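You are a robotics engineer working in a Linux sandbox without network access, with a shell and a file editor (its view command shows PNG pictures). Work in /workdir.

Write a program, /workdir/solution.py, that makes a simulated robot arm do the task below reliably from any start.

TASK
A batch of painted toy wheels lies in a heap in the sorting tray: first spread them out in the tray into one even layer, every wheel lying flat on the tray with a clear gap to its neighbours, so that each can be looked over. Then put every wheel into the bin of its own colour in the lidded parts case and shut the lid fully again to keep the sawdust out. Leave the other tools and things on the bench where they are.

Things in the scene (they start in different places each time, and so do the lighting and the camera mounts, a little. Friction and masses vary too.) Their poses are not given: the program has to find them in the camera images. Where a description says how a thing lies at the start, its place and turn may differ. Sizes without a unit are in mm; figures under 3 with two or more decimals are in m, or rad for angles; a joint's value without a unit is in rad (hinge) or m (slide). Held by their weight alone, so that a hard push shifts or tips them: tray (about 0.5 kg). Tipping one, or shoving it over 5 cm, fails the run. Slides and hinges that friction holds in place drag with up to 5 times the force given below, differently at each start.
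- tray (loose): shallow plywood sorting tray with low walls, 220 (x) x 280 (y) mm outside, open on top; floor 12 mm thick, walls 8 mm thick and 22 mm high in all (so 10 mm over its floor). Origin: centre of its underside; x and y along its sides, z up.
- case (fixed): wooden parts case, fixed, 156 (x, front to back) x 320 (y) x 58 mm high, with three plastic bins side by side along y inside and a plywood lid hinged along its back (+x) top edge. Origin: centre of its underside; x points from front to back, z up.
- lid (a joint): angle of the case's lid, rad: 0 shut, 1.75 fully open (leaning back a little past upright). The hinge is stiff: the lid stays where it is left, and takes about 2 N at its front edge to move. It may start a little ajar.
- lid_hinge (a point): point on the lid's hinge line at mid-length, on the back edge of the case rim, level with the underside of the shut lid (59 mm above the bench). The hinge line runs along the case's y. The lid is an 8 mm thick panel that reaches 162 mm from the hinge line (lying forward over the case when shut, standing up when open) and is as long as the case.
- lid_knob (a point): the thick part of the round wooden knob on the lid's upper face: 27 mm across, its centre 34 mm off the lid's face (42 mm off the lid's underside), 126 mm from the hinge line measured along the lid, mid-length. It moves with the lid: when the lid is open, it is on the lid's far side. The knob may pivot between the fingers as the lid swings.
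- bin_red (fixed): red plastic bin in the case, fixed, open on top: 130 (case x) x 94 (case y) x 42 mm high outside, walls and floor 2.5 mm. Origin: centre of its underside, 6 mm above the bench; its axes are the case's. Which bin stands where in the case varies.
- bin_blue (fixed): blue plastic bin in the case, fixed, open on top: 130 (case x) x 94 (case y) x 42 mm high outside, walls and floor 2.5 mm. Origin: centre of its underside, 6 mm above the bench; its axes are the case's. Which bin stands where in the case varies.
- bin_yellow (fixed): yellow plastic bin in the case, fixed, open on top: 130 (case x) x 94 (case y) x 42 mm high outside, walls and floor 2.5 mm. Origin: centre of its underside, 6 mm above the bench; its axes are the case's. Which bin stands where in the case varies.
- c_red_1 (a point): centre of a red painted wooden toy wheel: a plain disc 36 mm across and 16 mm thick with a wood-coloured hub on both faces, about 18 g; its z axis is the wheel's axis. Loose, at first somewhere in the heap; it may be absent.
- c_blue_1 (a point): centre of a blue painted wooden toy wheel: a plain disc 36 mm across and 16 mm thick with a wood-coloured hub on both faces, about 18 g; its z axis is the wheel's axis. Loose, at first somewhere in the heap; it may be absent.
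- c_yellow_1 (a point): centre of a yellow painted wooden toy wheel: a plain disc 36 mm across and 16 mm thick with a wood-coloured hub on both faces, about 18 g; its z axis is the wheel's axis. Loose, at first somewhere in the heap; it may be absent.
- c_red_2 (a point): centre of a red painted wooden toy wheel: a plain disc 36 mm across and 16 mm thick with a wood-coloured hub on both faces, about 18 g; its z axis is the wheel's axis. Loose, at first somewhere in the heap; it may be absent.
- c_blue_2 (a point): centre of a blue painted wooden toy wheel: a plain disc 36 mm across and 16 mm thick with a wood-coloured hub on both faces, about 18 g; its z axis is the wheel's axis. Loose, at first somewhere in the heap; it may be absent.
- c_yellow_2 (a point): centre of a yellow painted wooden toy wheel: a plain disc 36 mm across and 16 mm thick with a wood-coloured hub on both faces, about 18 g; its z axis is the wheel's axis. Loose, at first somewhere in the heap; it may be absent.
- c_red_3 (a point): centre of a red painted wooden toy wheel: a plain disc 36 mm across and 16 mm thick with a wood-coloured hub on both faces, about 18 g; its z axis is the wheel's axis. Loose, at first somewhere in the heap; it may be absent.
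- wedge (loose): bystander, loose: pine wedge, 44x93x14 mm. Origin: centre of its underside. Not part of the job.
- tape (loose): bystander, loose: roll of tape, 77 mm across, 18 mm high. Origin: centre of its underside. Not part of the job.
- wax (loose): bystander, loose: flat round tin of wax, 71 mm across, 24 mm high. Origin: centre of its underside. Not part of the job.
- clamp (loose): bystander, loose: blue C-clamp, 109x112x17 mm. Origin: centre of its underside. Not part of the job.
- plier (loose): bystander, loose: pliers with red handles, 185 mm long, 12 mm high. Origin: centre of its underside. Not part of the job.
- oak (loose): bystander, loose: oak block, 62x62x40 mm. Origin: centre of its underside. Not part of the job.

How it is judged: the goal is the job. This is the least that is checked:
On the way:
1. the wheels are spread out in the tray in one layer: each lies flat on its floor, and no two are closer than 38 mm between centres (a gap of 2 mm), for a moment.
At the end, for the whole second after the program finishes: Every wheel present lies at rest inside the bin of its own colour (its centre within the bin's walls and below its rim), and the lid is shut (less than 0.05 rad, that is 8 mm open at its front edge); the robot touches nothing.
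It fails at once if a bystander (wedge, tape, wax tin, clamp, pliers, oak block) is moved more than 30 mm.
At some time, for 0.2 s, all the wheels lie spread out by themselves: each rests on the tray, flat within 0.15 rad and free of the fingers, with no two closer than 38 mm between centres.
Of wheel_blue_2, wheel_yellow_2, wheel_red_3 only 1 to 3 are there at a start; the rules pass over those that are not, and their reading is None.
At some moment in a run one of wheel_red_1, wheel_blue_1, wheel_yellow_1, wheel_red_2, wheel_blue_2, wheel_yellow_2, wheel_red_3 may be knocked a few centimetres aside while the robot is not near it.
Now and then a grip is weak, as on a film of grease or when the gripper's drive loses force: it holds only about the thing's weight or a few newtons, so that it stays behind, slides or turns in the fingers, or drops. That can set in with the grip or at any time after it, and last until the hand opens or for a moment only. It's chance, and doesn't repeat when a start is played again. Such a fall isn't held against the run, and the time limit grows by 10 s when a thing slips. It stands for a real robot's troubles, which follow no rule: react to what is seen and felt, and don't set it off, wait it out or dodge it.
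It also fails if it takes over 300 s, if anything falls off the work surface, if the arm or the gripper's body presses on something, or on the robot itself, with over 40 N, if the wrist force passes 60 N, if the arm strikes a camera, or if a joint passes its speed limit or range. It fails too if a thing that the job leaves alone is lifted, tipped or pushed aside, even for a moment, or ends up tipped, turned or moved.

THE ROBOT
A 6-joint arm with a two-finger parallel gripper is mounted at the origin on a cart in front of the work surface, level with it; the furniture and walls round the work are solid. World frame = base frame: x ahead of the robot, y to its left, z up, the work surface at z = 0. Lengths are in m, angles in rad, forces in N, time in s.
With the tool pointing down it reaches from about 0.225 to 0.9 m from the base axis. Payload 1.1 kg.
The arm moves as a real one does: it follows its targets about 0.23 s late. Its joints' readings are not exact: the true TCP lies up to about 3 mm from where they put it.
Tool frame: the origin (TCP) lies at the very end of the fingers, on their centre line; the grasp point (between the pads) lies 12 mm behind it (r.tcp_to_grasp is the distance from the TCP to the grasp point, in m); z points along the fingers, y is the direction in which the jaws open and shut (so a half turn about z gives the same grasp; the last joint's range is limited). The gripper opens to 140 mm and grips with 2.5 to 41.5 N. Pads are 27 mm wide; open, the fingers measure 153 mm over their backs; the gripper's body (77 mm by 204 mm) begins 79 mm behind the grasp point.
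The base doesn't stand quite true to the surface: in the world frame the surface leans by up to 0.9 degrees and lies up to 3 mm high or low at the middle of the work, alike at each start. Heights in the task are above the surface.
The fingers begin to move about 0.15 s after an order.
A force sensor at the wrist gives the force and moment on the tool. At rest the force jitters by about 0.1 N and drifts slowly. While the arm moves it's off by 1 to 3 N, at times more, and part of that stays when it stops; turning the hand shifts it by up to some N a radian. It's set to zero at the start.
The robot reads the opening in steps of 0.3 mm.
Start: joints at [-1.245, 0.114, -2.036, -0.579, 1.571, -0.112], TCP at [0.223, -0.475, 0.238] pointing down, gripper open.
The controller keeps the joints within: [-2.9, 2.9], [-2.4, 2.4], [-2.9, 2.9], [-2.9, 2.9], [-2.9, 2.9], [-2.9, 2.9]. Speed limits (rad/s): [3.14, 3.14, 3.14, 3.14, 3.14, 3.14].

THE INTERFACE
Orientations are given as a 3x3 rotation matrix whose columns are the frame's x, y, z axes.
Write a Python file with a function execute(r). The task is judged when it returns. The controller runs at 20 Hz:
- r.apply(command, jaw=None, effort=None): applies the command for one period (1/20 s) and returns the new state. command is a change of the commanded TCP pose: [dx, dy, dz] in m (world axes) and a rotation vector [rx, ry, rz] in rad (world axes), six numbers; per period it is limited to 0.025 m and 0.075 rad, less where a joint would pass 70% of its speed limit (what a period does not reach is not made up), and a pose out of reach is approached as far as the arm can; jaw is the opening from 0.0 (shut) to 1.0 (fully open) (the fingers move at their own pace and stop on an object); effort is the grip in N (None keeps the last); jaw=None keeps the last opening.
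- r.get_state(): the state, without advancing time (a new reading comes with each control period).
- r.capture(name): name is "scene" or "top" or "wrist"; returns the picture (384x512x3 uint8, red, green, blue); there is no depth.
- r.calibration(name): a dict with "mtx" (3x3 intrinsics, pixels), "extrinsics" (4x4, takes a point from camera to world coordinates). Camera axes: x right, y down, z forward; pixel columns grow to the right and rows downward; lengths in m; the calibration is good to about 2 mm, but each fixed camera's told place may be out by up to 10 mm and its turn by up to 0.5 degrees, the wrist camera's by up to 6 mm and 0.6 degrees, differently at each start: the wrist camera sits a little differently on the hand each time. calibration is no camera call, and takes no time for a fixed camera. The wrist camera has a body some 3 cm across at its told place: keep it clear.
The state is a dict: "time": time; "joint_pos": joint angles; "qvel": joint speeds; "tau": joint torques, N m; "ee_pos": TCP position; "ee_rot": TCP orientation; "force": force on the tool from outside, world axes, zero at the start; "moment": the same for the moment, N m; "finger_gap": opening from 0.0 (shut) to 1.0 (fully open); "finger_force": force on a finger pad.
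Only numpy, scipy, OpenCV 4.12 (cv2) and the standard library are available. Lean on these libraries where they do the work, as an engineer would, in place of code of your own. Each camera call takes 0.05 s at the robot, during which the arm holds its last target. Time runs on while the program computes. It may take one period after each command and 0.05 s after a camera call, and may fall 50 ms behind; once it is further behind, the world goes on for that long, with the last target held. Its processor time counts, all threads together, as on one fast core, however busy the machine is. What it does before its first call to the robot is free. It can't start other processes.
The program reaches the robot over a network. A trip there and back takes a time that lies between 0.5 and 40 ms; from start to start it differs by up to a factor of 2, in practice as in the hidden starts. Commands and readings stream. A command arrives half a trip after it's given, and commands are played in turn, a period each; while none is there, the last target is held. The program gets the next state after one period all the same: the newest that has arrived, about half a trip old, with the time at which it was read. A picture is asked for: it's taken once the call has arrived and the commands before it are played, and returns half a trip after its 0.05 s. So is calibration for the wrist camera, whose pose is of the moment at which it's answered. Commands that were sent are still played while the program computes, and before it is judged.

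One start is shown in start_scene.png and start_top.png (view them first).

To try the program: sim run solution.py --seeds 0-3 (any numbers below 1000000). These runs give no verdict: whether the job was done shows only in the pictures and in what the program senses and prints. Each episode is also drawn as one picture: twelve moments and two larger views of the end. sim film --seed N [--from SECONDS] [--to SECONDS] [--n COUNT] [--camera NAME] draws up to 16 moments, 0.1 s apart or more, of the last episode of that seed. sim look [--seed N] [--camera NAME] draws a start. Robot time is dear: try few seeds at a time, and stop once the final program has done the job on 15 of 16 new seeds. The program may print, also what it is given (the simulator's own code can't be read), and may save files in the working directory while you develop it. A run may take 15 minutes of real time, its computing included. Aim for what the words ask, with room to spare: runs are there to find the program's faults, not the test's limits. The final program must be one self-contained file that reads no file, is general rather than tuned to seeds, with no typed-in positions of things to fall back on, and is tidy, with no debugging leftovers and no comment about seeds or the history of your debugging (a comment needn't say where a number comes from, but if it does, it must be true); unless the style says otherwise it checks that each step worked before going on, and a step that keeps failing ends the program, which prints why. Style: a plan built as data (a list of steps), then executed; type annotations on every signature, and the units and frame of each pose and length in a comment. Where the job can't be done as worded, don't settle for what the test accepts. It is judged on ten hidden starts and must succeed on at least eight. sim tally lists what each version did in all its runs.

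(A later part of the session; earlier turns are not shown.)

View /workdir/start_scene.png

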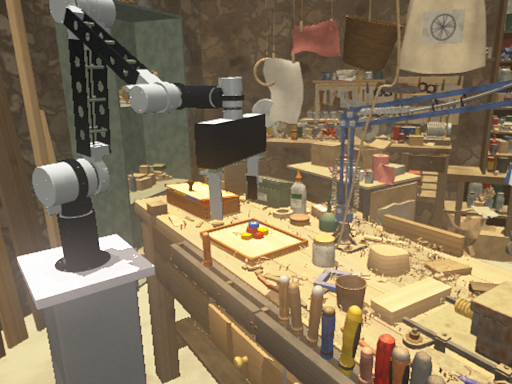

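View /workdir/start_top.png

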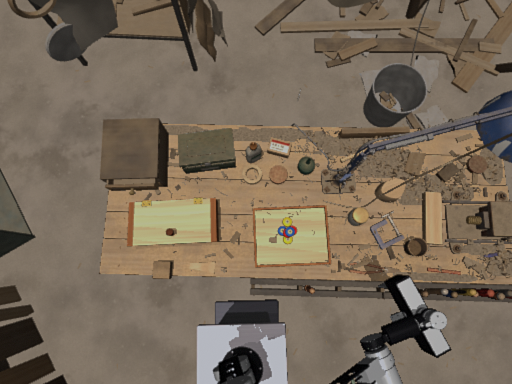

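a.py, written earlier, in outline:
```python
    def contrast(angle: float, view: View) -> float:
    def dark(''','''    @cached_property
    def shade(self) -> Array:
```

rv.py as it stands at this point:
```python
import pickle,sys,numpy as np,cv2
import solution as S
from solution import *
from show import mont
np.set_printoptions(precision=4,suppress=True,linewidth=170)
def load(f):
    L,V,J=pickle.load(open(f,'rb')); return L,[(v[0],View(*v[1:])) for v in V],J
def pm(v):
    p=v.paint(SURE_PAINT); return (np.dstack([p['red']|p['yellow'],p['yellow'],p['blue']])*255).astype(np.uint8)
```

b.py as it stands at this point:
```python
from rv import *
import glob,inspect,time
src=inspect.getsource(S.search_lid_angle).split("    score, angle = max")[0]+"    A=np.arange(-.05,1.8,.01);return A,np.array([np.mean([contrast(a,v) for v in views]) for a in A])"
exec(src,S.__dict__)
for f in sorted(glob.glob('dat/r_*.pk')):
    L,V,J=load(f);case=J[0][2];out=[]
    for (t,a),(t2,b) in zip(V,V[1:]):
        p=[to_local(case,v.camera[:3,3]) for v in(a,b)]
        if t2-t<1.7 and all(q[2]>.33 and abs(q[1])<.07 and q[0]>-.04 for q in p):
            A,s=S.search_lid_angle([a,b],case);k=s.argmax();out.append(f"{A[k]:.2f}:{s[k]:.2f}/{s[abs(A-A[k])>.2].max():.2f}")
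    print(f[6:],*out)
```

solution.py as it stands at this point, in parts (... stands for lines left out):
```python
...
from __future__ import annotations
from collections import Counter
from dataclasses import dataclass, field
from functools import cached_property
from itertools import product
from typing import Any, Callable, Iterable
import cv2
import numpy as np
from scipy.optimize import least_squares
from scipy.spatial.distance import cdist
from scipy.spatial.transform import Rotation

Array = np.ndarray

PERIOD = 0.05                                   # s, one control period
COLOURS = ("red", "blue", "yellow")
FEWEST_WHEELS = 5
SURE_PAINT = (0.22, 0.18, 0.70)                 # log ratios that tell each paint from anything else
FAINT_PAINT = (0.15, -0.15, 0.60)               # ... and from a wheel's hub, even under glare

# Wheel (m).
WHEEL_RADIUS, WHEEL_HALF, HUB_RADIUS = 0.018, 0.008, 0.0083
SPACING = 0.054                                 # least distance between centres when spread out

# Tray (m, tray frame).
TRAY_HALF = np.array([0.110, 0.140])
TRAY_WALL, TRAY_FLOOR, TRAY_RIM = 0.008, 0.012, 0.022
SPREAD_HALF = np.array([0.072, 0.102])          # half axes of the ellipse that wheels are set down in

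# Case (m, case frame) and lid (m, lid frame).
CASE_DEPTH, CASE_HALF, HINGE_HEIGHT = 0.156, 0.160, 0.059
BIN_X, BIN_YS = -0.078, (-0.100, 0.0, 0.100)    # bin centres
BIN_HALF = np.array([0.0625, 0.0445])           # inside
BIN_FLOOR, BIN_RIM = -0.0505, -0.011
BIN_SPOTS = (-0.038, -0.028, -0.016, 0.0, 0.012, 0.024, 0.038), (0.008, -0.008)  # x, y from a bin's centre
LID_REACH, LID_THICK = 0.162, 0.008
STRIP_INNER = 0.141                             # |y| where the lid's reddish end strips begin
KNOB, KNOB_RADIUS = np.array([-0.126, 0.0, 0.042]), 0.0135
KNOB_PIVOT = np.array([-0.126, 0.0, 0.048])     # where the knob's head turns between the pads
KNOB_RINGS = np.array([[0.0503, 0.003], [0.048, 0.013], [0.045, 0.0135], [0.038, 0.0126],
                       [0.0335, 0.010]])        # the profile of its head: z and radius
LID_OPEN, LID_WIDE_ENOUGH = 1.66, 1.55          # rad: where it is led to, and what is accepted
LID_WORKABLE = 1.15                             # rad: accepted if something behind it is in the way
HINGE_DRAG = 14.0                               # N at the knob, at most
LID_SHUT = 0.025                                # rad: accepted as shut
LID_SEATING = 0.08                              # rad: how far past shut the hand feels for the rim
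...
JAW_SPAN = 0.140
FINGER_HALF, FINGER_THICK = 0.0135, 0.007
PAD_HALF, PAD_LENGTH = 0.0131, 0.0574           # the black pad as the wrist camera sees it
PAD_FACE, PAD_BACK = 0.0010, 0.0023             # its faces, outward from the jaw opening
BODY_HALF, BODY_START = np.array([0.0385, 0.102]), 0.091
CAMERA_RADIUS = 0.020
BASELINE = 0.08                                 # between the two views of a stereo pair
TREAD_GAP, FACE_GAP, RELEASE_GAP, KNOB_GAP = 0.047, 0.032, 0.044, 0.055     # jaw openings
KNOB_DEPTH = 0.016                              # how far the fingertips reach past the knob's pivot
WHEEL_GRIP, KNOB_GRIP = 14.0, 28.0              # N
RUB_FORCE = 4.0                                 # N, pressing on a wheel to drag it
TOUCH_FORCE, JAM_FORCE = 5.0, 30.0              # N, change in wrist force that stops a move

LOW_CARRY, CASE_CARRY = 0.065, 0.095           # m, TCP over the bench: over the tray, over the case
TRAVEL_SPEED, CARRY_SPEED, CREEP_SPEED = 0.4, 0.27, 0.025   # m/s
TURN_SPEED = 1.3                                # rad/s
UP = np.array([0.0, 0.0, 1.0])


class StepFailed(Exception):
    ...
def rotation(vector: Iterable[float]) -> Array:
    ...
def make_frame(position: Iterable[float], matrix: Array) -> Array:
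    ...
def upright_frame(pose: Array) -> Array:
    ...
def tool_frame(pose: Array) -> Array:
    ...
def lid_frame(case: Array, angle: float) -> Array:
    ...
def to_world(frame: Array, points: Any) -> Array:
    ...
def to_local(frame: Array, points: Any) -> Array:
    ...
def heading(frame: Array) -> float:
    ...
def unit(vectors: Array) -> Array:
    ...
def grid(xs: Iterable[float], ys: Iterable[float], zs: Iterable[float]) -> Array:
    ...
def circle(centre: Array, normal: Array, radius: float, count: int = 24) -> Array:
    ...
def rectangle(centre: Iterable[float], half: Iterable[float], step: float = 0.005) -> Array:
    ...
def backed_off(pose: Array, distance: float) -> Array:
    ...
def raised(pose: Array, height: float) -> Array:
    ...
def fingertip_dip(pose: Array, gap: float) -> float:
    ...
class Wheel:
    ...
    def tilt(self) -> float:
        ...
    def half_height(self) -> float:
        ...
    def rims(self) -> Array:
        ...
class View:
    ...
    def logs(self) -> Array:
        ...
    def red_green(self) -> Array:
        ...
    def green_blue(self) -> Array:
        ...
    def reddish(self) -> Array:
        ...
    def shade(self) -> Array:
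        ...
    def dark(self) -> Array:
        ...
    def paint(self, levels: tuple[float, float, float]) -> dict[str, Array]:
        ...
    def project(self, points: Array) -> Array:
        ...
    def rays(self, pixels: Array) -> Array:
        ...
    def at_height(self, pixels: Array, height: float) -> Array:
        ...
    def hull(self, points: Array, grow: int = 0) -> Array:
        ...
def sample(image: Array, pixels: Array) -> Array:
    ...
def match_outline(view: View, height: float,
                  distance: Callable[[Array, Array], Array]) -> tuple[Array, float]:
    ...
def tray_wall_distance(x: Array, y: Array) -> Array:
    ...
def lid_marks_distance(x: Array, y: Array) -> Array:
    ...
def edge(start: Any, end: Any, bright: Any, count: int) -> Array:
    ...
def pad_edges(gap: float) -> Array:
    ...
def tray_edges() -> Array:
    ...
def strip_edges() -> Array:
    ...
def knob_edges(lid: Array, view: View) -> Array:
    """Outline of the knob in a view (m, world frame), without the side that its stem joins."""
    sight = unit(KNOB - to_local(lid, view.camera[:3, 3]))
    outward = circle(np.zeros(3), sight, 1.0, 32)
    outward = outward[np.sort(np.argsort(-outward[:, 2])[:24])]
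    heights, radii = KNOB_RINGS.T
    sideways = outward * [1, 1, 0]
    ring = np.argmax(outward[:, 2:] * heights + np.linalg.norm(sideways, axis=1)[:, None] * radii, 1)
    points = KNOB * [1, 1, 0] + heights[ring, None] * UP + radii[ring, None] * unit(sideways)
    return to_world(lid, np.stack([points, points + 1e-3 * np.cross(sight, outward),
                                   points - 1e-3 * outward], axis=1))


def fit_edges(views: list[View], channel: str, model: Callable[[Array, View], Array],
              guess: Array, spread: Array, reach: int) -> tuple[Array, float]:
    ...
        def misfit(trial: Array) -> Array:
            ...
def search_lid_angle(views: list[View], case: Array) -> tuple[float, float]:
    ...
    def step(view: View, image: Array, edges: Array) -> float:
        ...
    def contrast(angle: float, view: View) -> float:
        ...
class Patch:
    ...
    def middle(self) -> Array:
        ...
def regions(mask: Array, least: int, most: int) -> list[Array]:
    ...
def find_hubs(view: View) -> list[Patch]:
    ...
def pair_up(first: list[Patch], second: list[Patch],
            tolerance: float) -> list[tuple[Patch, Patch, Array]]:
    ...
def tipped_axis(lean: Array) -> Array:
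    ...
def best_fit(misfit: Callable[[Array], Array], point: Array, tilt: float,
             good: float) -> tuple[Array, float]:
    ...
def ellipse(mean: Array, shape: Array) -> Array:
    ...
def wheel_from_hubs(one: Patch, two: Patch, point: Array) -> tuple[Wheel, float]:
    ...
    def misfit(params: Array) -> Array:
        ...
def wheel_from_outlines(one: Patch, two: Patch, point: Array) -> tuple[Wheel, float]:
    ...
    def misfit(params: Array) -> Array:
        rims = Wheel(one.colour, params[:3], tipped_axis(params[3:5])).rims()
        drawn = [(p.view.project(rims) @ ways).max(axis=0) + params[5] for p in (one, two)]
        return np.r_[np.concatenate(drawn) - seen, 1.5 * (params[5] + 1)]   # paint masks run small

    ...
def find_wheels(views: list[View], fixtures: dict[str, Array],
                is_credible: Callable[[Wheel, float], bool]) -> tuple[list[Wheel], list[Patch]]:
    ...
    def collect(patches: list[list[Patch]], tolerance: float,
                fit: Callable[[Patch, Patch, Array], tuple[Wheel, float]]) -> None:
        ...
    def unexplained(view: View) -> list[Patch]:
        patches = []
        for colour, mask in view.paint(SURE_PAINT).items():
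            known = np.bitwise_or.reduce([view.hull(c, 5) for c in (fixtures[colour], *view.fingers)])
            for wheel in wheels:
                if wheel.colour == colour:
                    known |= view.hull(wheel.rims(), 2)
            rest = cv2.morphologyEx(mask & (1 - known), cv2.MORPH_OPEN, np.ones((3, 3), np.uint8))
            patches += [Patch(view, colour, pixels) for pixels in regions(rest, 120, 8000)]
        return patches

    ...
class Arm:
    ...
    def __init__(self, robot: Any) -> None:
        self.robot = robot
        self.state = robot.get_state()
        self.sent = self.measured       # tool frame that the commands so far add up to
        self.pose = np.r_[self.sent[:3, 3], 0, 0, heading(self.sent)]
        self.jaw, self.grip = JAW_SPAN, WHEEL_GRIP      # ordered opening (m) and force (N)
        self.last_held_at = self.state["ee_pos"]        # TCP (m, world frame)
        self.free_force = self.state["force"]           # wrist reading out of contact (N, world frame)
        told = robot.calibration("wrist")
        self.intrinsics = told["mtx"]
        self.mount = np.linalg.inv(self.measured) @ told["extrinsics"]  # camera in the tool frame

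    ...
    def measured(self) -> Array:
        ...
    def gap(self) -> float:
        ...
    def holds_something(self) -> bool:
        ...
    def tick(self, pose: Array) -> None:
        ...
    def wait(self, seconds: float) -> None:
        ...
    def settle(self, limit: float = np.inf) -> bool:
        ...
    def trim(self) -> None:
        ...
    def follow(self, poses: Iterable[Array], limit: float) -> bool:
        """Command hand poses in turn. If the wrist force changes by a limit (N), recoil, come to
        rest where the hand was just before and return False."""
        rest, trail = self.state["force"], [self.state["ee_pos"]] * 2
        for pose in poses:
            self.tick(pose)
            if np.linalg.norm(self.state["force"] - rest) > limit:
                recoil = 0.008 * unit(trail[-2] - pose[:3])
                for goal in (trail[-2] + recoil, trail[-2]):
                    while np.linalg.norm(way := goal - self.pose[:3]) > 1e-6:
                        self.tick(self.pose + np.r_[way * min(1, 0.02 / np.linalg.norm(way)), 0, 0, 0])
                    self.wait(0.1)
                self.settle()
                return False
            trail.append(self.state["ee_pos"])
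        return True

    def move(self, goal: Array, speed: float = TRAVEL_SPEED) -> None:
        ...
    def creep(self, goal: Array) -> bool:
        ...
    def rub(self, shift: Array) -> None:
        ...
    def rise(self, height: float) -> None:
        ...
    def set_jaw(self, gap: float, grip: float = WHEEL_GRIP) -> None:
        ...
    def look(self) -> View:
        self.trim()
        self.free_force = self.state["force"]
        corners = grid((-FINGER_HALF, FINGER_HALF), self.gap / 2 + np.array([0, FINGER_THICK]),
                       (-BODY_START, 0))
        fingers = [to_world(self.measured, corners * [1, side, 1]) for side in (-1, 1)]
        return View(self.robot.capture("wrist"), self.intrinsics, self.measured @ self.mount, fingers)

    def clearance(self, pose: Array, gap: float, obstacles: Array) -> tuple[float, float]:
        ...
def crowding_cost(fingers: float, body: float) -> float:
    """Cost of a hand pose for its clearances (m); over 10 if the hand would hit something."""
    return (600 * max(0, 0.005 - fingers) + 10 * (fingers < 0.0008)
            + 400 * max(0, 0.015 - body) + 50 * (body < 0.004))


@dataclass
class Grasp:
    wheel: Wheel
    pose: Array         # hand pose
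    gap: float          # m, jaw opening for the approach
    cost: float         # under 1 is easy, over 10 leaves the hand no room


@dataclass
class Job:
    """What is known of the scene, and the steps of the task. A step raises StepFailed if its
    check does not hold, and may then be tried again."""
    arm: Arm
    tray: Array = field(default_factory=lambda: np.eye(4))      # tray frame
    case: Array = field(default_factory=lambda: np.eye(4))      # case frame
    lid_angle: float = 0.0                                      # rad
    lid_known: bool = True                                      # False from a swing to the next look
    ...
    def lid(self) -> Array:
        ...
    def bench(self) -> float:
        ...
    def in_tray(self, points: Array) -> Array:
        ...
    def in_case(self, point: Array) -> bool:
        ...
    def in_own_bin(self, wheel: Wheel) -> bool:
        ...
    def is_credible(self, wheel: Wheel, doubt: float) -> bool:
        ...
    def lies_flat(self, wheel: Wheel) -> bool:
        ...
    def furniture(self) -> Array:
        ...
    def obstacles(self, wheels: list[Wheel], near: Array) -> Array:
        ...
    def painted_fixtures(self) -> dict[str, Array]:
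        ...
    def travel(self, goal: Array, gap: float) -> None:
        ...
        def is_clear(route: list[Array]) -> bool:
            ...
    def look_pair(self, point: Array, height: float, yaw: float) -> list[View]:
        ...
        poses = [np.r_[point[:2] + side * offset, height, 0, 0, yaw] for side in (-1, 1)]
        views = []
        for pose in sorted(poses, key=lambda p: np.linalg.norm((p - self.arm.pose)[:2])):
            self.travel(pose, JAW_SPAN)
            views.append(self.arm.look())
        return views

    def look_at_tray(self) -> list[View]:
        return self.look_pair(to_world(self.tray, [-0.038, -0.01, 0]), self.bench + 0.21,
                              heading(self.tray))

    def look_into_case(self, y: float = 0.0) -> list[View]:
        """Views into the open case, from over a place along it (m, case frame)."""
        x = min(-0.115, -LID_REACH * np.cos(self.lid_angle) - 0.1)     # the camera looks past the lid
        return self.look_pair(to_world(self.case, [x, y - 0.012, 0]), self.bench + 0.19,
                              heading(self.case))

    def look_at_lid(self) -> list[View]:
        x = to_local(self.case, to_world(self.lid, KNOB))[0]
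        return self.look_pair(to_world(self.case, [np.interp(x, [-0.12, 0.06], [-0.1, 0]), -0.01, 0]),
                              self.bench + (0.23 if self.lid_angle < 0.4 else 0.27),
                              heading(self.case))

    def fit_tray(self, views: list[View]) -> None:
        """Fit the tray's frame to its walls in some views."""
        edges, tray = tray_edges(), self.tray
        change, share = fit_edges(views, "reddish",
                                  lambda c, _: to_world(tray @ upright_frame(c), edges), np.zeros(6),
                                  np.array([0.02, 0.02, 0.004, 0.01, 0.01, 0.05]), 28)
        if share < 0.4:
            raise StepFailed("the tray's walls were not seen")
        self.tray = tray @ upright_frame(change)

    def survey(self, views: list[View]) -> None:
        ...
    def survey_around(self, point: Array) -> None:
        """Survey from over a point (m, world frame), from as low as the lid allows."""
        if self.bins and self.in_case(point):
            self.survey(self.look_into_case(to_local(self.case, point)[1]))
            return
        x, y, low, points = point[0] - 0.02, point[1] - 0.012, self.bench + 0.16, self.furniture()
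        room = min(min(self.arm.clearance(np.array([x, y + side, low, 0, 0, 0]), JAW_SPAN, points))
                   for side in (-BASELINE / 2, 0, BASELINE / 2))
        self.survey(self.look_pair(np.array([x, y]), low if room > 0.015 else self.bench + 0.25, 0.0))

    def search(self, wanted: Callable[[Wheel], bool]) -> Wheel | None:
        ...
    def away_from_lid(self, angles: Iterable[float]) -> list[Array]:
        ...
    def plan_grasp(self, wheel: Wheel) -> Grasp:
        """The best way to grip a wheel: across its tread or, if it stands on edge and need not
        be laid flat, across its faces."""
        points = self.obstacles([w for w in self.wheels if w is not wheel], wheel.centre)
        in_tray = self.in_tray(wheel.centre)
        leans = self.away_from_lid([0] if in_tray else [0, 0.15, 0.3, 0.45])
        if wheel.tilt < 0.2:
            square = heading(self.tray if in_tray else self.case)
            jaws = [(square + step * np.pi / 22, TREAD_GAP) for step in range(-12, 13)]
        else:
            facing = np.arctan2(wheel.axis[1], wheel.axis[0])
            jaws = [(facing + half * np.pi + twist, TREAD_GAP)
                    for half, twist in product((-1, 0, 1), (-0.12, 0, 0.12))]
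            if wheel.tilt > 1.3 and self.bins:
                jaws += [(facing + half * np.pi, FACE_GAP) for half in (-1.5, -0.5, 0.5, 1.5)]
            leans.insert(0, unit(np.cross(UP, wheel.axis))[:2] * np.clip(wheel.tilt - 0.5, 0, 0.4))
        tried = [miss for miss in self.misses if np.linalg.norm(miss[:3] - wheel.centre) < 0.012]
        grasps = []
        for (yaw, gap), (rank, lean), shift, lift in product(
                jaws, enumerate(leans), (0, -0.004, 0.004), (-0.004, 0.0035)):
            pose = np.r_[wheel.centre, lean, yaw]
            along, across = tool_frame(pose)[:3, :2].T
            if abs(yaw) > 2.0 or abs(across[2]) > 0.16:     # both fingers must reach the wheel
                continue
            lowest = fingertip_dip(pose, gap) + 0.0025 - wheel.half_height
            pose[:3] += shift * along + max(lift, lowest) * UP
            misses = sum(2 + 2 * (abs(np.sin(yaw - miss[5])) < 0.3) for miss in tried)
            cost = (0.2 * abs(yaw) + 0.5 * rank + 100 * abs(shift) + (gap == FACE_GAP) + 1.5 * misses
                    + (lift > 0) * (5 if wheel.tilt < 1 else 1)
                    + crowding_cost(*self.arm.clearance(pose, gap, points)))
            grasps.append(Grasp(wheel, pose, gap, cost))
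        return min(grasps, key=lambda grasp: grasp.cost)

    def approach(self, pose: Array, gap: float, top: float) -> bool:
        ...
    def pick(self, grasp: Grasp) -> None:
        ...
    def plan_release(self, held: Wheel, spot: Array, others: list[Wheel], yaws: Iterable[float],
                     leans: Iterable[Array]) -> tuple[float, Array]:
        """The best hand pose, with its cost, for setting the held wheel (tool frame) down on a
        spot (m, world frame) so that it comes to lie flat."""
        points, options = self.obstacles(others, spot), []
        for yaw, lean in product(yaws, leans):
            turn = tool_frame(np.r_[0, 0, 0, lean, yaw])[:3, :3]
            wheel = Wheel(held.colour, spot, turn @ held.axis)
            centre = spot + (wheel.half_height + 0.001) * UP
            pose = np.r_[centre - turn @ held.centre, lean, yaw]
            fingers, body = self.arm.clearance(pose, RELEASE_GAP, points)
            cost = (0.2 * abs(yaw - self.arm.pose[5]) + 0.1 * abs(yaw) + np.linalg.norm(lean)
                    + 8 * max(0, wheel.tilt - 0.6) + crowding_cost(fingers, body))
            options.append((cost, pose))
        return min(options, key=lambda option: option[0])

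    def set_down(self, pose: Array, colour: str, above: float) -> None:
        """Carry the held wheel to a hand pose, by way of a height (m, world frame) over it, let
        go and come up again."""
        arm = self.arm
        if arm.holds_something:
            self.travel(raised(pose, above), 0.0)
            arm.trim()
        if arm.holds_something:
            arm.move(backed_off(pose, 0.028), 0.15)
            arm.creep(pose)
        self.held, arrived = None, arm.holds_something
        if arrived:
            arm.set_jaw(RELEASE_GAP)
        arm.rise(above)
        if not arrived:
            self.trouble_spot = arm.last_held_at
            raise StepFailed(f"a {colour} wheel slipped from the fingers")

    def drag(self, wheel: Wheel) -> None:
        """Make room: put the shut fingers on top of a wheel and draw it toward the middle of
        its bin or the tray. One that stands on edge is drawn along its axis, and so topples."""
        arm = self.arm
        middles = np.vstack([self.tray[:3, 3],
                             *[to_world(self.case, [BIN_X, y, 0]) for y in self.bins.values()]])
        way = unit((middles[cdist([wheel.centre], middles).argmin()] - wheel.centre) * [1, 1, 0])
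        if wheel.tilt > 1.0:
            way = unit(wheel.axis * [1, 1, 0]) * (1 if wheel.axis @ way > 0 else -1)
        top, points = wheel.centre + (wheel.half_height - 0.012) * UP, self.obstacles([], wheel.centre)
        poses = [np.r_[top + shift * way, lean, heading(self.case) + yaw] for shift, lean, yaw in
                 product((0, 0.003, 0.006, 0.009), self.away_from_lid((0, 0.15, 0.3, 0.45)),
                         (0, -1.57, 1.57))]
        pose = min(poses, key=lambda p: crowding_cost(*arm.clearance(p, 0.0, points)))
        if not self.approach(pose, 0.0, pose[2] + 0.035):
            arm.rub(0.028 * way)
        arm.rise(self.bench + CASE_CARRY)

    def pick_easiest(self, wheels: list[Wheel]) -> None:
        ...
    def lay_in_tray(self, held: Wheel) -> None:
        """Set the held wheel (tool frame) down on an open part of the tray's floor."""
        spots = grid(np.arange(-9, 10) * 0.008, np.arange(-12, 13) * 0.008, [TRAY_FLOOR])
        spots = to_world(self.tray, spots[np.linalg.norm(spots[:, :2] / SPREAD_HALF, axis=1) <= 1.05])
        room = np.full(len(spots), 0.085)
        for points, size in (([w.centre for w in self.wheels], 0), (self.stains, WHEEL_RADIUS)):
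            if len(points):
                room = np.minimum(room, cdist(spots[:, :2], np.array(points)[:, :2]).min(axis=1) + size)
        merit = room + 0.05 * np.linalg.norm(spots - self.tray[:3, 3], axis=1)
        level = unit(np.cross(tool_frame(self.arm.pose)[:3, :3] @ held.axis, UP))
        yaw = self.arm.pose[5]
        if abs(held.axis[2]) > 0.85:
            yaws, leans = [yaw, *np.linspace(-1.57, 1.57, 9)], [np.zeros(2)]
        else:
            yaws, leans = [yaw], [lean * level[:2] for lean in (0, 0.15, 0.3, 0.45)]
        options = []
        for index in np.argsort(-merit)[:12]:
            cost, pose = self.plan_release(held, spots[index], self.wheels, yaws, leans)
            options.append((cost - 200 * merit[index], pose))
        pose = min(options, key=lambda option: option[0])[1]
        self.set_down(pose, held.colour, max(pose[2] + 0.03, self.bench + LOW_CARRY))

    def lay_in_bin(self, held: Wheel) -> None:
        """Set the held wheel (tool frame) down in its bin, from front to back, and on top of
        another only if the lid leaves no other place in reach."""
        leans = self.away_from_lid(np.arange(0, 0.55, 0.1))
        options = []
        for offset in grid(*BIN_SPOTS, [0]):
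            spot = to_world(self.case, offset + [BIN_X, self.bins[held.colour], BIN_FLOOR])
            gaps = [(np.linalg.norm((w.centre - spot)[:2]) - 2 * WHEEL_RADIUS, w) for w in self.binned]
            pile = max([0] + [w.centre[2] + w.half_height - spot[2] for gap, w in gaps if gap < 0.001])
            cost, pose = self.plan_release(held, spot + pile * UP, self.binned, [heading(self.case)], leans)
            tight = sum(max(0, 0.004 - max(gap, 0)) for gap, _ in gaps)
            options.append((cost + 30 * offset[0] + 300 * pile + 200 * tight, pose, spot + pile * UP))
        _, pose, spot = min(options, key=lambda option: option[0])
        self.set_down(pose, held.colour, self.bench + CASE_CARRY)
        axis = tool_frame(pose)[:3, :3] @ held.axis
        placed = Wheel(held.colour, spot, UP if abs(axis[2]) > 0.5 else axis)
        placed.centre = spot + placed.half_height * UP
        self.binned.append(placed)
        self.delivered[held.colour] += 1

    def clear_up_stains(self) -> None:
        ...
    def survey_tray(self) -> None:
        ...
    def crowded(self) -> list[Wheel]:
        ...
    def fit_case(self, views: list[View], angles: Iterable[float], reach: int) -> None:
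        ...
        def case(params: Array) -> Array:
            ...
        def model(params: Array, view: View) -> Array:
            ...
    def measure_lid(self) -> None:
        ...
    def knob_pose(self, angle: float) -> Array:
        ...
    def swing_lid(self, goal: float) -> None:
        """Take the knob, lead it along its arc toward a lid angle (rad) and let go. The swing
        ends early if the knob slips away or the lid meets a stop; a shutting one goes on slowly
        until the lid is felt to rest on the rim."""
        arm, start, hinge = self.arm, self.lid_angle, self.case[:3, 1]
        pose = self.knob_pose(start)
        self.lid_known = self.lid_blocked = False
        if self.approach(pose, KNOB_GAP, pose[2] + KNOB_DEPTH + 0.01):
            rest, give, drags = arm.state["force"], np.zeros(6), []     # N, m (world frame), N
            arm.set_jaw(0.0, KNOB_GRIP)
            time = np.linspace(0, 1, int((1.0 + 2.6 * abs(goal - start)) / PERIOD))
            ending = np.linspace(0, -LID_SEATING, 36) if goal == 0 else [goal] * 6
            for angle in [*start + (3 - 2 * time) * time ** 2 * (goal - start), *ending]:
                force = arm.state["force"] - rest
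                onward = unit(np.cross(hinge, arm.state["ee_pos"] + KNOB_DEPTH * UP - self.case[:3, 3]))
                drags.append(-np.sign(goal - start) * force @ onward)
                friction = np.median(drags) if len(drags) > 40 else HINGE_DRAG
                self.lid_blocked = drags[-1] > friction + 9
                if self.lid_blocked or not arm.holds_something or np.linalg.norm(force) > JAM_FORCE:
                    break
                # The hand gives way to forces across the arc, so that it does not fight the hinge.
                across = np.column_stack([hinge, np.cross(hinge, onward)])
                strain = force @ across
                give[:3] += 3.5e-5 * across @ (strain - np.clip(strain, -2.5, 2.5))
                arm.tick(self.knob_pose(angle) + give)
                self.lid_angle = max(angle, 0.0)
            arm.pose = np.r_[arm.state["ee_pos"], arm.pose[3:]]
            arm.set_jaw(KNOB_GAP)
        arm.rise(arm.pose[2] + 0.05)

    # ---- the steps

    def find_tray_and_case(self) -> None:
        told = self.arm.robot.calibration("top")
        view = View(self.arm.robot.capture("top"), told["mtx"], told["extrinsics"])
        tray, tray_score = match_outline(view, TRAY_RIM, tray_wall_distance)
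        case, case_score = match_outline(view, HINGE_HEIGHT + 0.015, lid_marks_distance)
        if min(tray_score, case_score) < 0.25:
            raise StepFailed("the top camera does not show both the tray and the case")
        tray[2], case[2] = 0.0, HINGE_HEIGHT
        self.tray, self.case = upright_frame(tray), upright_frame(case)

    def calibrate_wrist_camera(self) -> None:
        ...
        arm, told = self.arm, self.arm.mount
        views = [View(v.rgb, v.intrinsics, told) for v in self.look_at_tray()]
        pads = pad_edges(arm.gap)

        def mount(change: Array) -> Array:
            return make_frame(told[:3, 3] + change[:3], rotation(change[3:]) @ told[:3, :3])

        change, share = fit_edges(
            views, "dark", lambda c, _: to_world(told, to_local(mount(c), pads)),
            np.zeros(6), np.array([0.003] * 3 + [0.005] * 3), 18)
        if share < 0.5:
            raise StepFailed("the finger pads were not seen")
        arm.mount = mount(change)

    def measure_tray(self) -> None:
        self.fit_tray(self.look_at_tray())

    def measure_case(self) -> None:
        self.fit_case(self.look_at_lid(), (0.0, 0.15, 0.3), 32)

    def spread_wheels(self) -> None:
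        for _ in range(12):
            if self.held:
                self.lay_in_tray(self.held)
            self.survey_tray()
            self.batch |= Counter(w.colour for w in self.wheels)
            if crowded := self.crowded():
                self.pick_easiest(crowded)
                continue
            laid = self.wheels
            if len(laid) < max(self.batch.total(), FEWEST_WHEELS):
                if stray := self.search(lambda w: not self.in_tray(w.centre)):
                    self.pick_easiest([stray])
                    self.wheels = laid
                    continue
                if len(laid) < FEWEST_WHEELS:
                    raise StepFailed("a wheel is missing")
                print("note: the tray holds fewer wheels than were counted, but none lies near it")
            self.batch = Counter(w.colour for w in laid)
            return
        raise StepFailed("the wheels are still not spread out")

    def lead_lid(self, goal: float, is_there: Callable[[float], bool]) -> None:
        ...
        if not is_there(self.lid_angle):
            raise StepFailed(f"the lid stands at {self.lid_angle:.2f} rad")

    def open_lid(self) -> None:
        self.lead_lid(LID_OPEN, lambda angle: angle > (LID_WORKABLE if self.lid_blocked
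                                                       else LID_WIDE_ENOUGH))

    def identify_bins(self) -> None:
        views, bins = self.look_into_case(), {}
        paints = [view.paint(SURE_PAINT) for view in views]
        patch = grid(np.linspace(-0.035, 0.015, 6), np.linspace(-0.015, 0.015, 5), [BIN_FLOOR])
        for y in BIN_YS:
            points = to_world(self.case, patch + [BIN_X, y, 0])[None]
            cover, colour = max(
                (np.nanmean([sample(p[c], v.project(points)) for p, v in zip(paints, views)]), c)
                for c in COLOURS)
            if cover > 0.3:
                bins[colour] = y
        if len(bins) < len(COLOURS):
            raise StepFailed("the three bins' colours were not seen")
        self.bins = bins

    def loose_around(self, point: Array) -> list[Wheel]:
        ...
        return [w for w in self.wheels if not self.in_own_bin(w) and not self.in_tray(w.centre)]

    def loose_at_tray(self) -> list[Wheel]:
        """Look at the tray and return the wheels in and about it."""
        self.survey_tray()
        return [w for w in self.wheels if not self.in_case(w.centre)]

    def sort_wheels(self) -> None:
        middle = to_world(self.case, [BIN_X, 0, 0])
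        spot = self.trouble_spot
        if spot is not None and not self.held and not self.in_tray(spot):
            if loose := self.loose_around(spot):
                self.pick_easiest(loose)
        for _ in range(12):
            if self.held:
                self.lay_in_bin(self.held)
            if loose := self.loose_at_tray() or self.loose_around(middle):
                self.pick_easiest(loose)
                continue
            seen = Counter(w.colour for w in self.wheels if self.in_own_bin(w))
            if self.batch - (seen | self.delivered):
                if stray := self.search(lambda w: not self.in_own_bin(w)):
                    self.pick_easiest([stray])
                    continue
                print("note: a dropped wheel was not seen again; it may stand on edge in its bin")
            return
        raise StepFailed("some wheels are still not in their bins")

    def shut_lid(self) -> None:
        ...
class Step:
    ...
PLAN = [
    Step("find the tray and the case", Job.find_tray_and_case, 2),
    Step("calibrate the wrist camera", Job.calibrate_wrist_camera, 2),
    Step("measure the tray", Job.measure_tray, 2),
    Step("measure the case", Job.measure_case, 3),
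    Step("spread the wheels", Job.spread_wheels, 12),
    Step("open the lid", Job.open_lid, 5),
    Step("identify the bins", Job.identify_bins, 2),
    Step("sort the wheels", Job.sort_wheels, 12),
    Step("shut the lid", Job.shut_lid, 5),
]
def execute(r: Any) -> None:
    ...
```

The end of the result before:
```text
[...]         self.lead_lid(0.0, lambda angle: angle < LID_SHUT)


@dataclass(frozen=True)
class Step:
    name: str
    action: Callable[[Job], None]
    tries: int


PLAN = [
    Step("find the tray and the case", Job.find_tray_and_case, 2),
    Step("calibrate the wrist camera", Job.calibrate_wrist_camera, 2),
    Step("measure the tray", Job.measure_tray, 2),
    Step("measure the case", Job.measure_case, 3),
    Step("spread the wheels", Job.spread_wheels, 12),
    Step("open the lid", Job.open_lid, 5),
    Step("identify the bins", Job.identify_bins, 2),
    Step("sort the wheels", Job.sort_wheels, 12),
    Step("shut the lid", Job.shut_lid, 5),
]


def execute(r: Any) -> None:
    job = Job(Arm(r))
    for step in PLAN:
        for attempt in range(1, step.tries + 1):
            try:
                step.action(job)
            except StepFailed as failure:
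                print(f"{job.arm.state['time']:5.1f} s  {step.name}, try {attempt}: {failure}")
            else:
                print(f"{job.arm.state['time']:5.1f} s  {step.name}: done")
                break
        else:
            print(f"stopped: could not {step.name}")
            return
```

```bash
cd /workdir; cat > a.py <<'E'
exec(open('ed.py').read())
rep("# log ratios that tell each paint from anything else","# log ratios that tell each paint from all else")
rep("# half axes of the ellipse that wheels are set down in","# half axes of the ellipse used for spreading")
rep("BIN_SPOTS = (-0.038, -0.028, -0.016, 0.0, 0.012, 0.024, 0.038), (0.008, -0.008)  # x, y from a bin's centre","BIN_SPOT_XS = (-0.038, -0.028, -0.016, 0.0, 0.012, 0.024, 0.038)    # places for a wheel,\nBIN_SPOT_YS = (0.008, -0.008)                                       # from a bin's centre")
rep("grid(*BIN_SPOTS, [0])","grid(BIN_SPOT_XS, BIN_SPOT_YS, [0])")
rep("LOW_CARRY, CASE_CARRY = 0.065, 0.095           # m, TCP over the bench: over the tray, over the case","LOW_CARRY, CASE_CARRY = 0.065, 0.095            # m, TCP above the bench: at the tray, at the case")
rep('''    ring = np.argmax(outward[:, 2:] * heights + np.linalg.norm(sideways, axis=1)[:, None] * radii, 1)
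''','''    extents = outward[:, 2:] * heights + np.linalg.norm(sideways, axis=1)[:, None] * radii
    ring = extents.argmax(axis=1)
''')
rep('''        return np.r_[np.concatenate(drawn) - seen, 1.5 * (params[5] + 1)]   # paint masks run small''','''        return np.r_[np.concatenate(drawn) - seen, 1.5 * (params[5] + 1)]   # masks run 1 px small''')
rep('''            known = np.bitwise_or.reduce([view.hull(c, 5) for c in (fixtures[colour], *view.fingers)])
''','''            known = view.hull(fixtures[colour], 5)
            for finger in view.fingers:
                known |= view.hull(finger, 5)
''')
rep("# wrist reading out of contact (N, world frame)","# reading out of contact (N, world frame)")
rep('''                        self.tick(self.pose + np.r_[way * min(1, 0.02 / np.linalg.norm(way)), 0, 0, 0])
''','''                        way *= min(1, 0.02 / np.linalg.norm(way))
                        self.tick(self.pose + np.r_[way, 0, 0, 0])
''')
rep('''        return View(self.robot.capture("wrist"), self.intrinsics, self.measured @ self.mount, fingers)''','''        camera = self.measured @ self.mount
        return View(self.robot.capture("wrist"), self.intrinsics, camera, fingers)''')
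rep("# False from a swing to the next look","# False from a swing until a look")
rep("- 0.1)     # the camera looks past the lid","- 0.1)  # to look past the lid")
rep('''        x = to_local(self.case, to_world(self.lid, KNOB))[0]
        return self.look_pair(to_world(self.case, [np.interp(x, [-0.12, 0.06], [-0.1, 0]), -0.01, 0]),
''','''        """Views of the lid from over its knob."""
        x = np.interp(to_local(self.case, to_world(self.lid, KNOB))[0], [-0.12, 0.06], [-0.1, 0])
        return self.look_pair(to_world(self.case, [x, -0.01, 0]),
''')
rep('''    def look_at_tray(self) -> list[View]:
''','''    def look_at_tray(self) -> list[View]:
        """Views of the whole tray, from where the fingers hide none of its floor."""
''')
rep('''        change, share = fit_edges(views, "reddish",
                                  lambda c, _: to_world(tray @ upright_frame(c), edges), np.zeros(6),
                                  np.array([0.02, 0.02, 0.004, 0.01, 0.01, 0.05]), 28)''','''        change, share = fit_edges(
            views, "reddish", lambda c, _: to_world(tray @ upright_frame(c), edges),
            np.zeros(6), np.array([0.02, 0.02, 0.004, 0.01, 0.01, 0.05]), 28)''')
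rep('''        self.survey(self.look_pair(np.array([x, y]), low if room > 0.015 else self.bench + 0.25, 0.0))''','''        height = low if room > 0.015 else self.bench + 0.25
        self.survey(self.look_pair(np.array([x, y]), height, 0.0))''')
rep('''(gap == FACE_GAP) + 1.5 * misses
                    + (lift''','''(gap == FACE_GAP)
                    + misses + (lift''')
rep("sum(2 + 2 * (abs(np.sin","sum(3 + 3 * (abs(np.sin")
rep('''        top, points = wheel.centre + (wheel.half_height - 0.012) * UP, self.obstacles([], wheel.centre)
        poses = [np.r_[top + shift''','''        target = wheel.centre + (wheel.half_height - 0.012) * UP    # under its top, to be sure to touch
        points = self.obstacles([], wheel.centre)
        poses = [np.r_[target + shift'''.replace("    # under its top, to be sure to touch","    # deep enough to touch it"))
rep('''        poses = [np.r_[target + shift * way, lean, heading(self.case) + yaw] for shift, lean, yaw in
                 product((0, 0.003, 0.006, 0.009), self.away_from_lid((0, 0.15, 0.3, 0.45)),
                         (0, -1.57, 1.57))]''','''        shifts, leans = (0, 0.003, 0.006, 0.009), self.away_from_lid((0, 0.15, 0.3, 0.45))
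        poses = [np.r_[target + shift * way, lean, heading(self.case) + yaw]
                 for shift, lean, yaw in product(shifts, leans, (0, -1.57, 1.57))]''')
rep('''        spots = to_world(self.tray, spots[np.linalg.norm(spots[:, :2] / SPREAD_HALF, axis=1) <= 1.05])
''','''        inner = np.linalg.norm(spots[:, :2] / SPREAD_HALF, axis=1) <= 1.05
        spots = to_world(self.tray, spots[inner])
''')
rep('''                room = np.minimum(room, cdist(spots[:, :2], np.array(points)[:, :2]).min(axis=1) + size)
''','''                nearest = cdist(spots[:, :2], np.array(points)[:, :2]).min(axis=1)
                room = np.minimum(room, nearest + size)
''')
between("            gaps = [(np.linalg.norm","        _, pose, spot = min",'''            gaps = [np.linalg.norm((w.centre - spot)[:2]) - 2 * WHEEL_RADIUS for w in self.binned]
            pile = max([0] + [w.centre[2] + w.half_height - spot[2]
                              for w, gap in zip(self.binned, gaps) if gap < 0.001])
            spot = spot + pile * UP
            cost, pose = self.plan_release(held, spot, self.binned, [heading(self.case)], leans)
            tight = sum(0.004 - np.clip(gap, 0, 0.004) for gap in gaps)
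            options.append((cost + 30 * offset[0] + 300 * pile + 200 * tight, pose, spot))
''')
rep('''                onward = unit(np.cross(hinge, arm.state["ee_pos"] + KNOB_DEPTH * UP - self.case[:3, 3]))
''','''                pivot = arm.state["ee_pos"] + KNOB_DEPTH * UP
                onward = unit(np.cross(hinge, pivot - self.case[:3, 3]))
''')
rep("    def measure_tray(self) -> None:\n",'    def measure_tray(self) -> None:\n        """Refine the tray frame with the wrist camera."""\n')
rep("    def measure_case(self) -> None:\n",'    def measure_case(self) -> None:\n        """Refine the case frame, and find how far the lid is ajar, with the wrist camera."""\n')
rep("    def spread_wheels(self) -> None:\n",'    def spread_wheels(self) -> None:\n        """Move wheels one by one until all are seen to lie flat and well apart in the tray."""\n')
rep("    def sort_wheels(self) -> None:\n",'    def sort_wheels(self) -> None:\n        """Carry wheels to their bins until none is seen outside and the batch is accounted for."""\n')
rep("    def identify_bins(self) -> None:\n",'    def identify_bins(self) -> None:\n        """Read the colour of each bin from its floor."""\n')
rep("    def find_tray_and_case(self) -> None:\n",'    def find_tray_and_case(self) -> None:\n        """Find rough frames of both with the top camera."""\n')
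save()
E
python3 a.py; awk 'length>100{print FNR": "$0}' solution.py; python3 - <<'E'
import ast
t=ast.parse(open('/workdir/solution.py').read())
for n in ast.walk(t):
    if isinstance(n,ast.FunctionDef) and (n.returns is None or any(a.annotation is None and a.arg!='self' for a in n.args.args)): print('untyped',n.name)
src=open('/workdir/solution.py').read()
import re
for w in set(re.findall(r'\b[A-Za-z_]\w+\b',src)):
    if (w.isupper() or f'def {w}(' in src) and len(re.findall(rf'\b{w}\b',src))==1: print('unused',w)
E
cat > b.py <<'E'
from rv import *
import glob
out=[]
for f in sorted(glob.glob('dat/r_*.pk')):
    L,V,J=load(f)
    for n,tray,case,ang,bins,ws in J:
        j=Job(None,tray,case,ang,bins=bins)
        def cr(w,d):
            ok=j.is_credible(w,d)
            if not j.in_tray(w.centre) and not j.in_case(w.centre): out.append((round(d,2),ok,f[6:],round(V[n-1][0]),w.colour,w.centre.round(3).tolist(),round(w.tilt,2),j.is_credible(w,0)))
            return ok
        find_wheels([v for t,v in V[n-2:n]],j.painted_fixtures(),cr)
for o in sorted(out)[:25]:print(o)
print(len(out))
E
python3 b.py
(cat solution.py dbg.py; echo "LID_OPEN=1.23;LID_WIDE_ENOUGH=1.1") > devD.py; sim run devD.py --seeds 11 | grep -v "fit "
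```

```text
unused INTER_LINEAR
unused execute
unused __init__
unused MORPH_OPEN
(0.13, True, '26716049.pk', 126, 'red', [0.475, 0.064, 0.01], 0.0, True)
(0.13, True, '27161925.pk', 120, 'red', [0.451, 0.053, 0.009], 0.0, True)
(0.21, True, '25812137.pk', 140, 'blue', [0.462, 0.135, 0.011], 0.0, True)
(0.57, True, '26814773.pk', 141, 'yellow', [0.465, 0.032, 0.02], 1.57, True)
4
seed 11: ran (166.95 s, 1.81 s of it while the program computed)
  peaks (forces smoothed over 0.04 s; joint_speed as a share of its limit): {'wrist_N': 20.46, 'joint_speed': 0.47}
  printed:
      0.0 s  find the tray and the case: done
      3.8 s  calibrate the wrist camera: done
      5.5 s  measure the tray: done
      8.8 s  measure the case: done
      [12.4] r[-31,15,20] r[12,17,35] stains 422
      [23.0] r[-31,15,20] y[2,-2,20] b[0,36,19] r[33,18,19] r[34,-98,21] stains 0
      [33.6] r[-47,-74,19] y[2,-2,20] b[0,36,19] r[33,18,19] r[83,-77,20] stains 0
      [44.9] r[-47,-74,19] b[-34,96,19] r[33,19,19] y[2,-2,20] r[84,-77,20] stains 0
      [55.5] r[-47,-74,20] y[2,-2,19] b[-34,96,19] r[49,72,19] r[84,-78,19] stains 0
     55.5 s  spread the wheels: done
      [65.6] swung 1.23
       search [1.2   1.217]
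      [67.9] lid 1.2
     67.9 s  open the lid: done
     70.9 s  identify the bins: done
      [74.3] b[-34,96,19] r[-47,-74,20] y[2,-2,20] r[84,-77,20] r[49,72,19] stains 0
      force stop 83.5 [ 0.4541  0.3471  0.0657 -0.0409 -0.4983 -0.082 ]
      [88.6] b[-34,96,19] y[2,-2,20] r[84,-77,21] r[49,72,19] stains 0
      [101.7] b[-34,96,19] r[49,72,19] r[83,-77,21] stains 0
      force stop 112.6 [ 0.4565  0.329   0.0572 -0.0328 -0.3987 -0.082 ]
      [117.5] b[-34,96,19] r[49,72,19] stains 0
      [133.5] b[-34,96,19] stains 0
      [148.0]  stains 0
      [151.3] r[-106,76,-40] y[-103,-95,-40] r[-73,107,-40] b[-103,4,-40] stains 0
    151.3 s  sort the wheels: done
      [162.8] swung 0.0
       search [-0.01   1.282]
      [165.4] lid 0.002
    165.4 s  shut the lid: done
      saved dat/r_27643389.pk
seed 11 drawn, picture: /workdir/pics/film_31_11.png
1 run
```

```bash
cd /workdir; cat > a.py <<'E'
exec(open('ed.py').read())
rep('''        points, options = self.obstacles(others, spot), []
''','''        points, walls, options = self.obstacles(others, spot), self.obstacles([], spot), []
''')
rep('''            cost = (0.2 * abs(yaw - self.arm.pose[5])''','''            x, y, z = ((walls - centre) @ turn).T       # the wheel too comes in along the fingers
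            fingers = min(fingers, np.maximum(np.hypot(x, y) - WHEEL_RADIUS, z - WHEEL_HALF).min())
            cost = (0.2 * abs(yaw - self.arm.pose[5])''')
rep('''above: float) -> None:
        """Carry the held wheel to a hand pose, by way of a height (m, world frame) over it, let
        go and come up again."""''','''above: float) -> bool:
        """Carry the held wheel to a hand pose, by way of a height (m, world frame) over it, let
        go and come up again. False if a touch made the hand let go well above that pose."""''')
rep('''        self.held, arrived = None, arm.holds_something
''','''        self.held, arrived, short = None, arm.holds_something, arm.pose[2] - pose[2]
''')
rep('''wheel slipped from the fingers")
''','''wheel slipped from the fingers")
        return bool(short < 0.02)
''')
rep('''        self.set_down(pose, held.colour, self.bench + CASE_CARRY)
''','''        if not self.set_down(pose, held.colour, self.bench + CASE_CARRY):
            self.trouble_spot = spot
            raise StepFailed(f"a {held.colour} wheel met something on its way into the bin")
''')
save()
E
python3 a.py; cat > b.py <<'E'
from rv import *
L,V,J=load('dat/r_24784985.pk')
class A(Arm):
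    def __init__(s): s.mount=make_frame([.0845,-.016,-.172],np.eye(3)); s.pose=np.zeros(6)
n,tray,case,ang,bins,ws=J[-1]
for ang in (1.66,1.62,1.56,1.45,1.3,1.18):
    j=Job(A(),tray,case,ang,bins=bins)
    def sd(pose,c,ab): print(ang,to_local(case,pose[:3]),np.linalg.norm(pose[3:5]).round(2),np.round(j.arm.clearance(pose,RELEASE_GAP,j.obstacles(j.binned,pose[:3])),4));return True
    j.set_down=sd
    for k in range(3): j.lay_in_bin(Wheel('red',np.array([0,0,-.004]),-UP))
E
python3 b.py
```

```text
1.66 [-0.1159  0.108  -0.0455] 0.0 [0.0075 0.018 ]
1.66 [-0.0767  0.092  -0.0404] 0.3 [0.0053 0.0263]
1.66 [-0.0379  0.1079 -0.0374] 0.5 [0.005  0.0188]
1.62 [-0.1159  0.092  -0.0455] 0.0 [0.0073 0.0145]
1.62 [-0.0767  0.108  -0.0404] 0.3 [0.0056 0.0215]
1.62 [-0.0379  0.0919 -0.0374] 0.5 [0.0053 0.0188]
1.56 [-0.1051  0.108  -0.042 ] 0.2 [0.0075 0.0261]
1.56 [-0.0643  0.0919 -0.0388] 0.4 [0.0068 0.0201]
1.56 [-0.1153  0.0919 -0.0277] 0.1 [0.0059 0.0223]
1.45 [-0.1051  0.092  -0.042 ] 0.2 [0.0073 0.0149]
1.45 [-0.0639  0.1079 -0.0374] 0.5 [0.0067 0.0182]
1.45 [-0.1149  0.1079 -0.0258] 0.2 [0.0066 0.0221]
1.3 [-0.1043  0.1079 -0.0388] 0.4 [0.0075 0.0225]
1.3 [-0.1041  0.0919 -0.0229] 0.4 [0.005  0.0194]
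1.3 [-0.1139  0.0918 -0.0068] 0.4 [0.0073 0.0277]
1.18 [-0.1039  0.1079 -0.0374] 0.5 [0.0064 0.0191]
1.18 [-0.1037  0.0919 -0.0215] 0.5 [0.006  0.0202]
1.18 [-0.1139  0.0918 -0.0068] 0.4 [0.0073 0.0265]
```

```bash
cd /workdir; cat > a.py <<'E'
exec(open('ed.py').read())
rep("np.arange(0, 0.55, 0.1)","np.arange(0, 0.75, 0.1)")
save()
E
python3 a.py; python3 b.py
```

```text
1.66 [-0.1159  0.108  -0.0455] 0.0 [0.0075 0.018 ]
1.66 [-0.0767  0.092  -0.0404] 0.3 [0.0053 0.0263]
1.66 [-0.0379  0.1079 -0.0374] 0.5 [0.005  0.0188]
1.62 [-0.1159  0.092  -0.0455] 0.0 [0.0073 0.0145]
1.62 [-0.0767  0.108  -0.0404] 0.3 [0.0056 0.0215]
1.62 [-0.0379  0.0919 -0.0374] 0.5 [0.0053 0.0188]
1.56 [-0.1051  0.108  -0.042 ] 0.2 [0.0075 0.0261]
1.56 [-0.0643  0.0919 -0.0388] 0.4 [0.0068 0.0201]
1.56 [-0.1153  0.0919 -0.0277] 0.1 [0.0059 0.0223]
1.45 [-0.1051  0.092  -0.042 ] 0.2 [0.0073 0.0149]
1.45 [-0.0639  0.1079 -0.0374] 0.5 [0.0067 0.0182]
1.45 [-0.1149  0.1079 -0.0258] 0.2 [0.0066 0.0221]
1.3 [-0.1043  0.1079 -0.0388] 0.4 [0.0075 0.0225]
1.3 [-0.0635  0.0919 -0.0361] 0.6 [0.006  0.0138]
1.3 [-0.1041  0.0919 -0.0229] 0.4 [0.005  0.0194]
1.18 [-0.0915  0.1079 -0.0361] 0.6 [0.0075 0.0232]
1.18 [-0.1037  0.0919 -0.0213] 0.5 [0.0073 0.0204]
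1.18 [-0.0512  0.0919 -0.0349] 0.7 [0.0055 0.0046]
```

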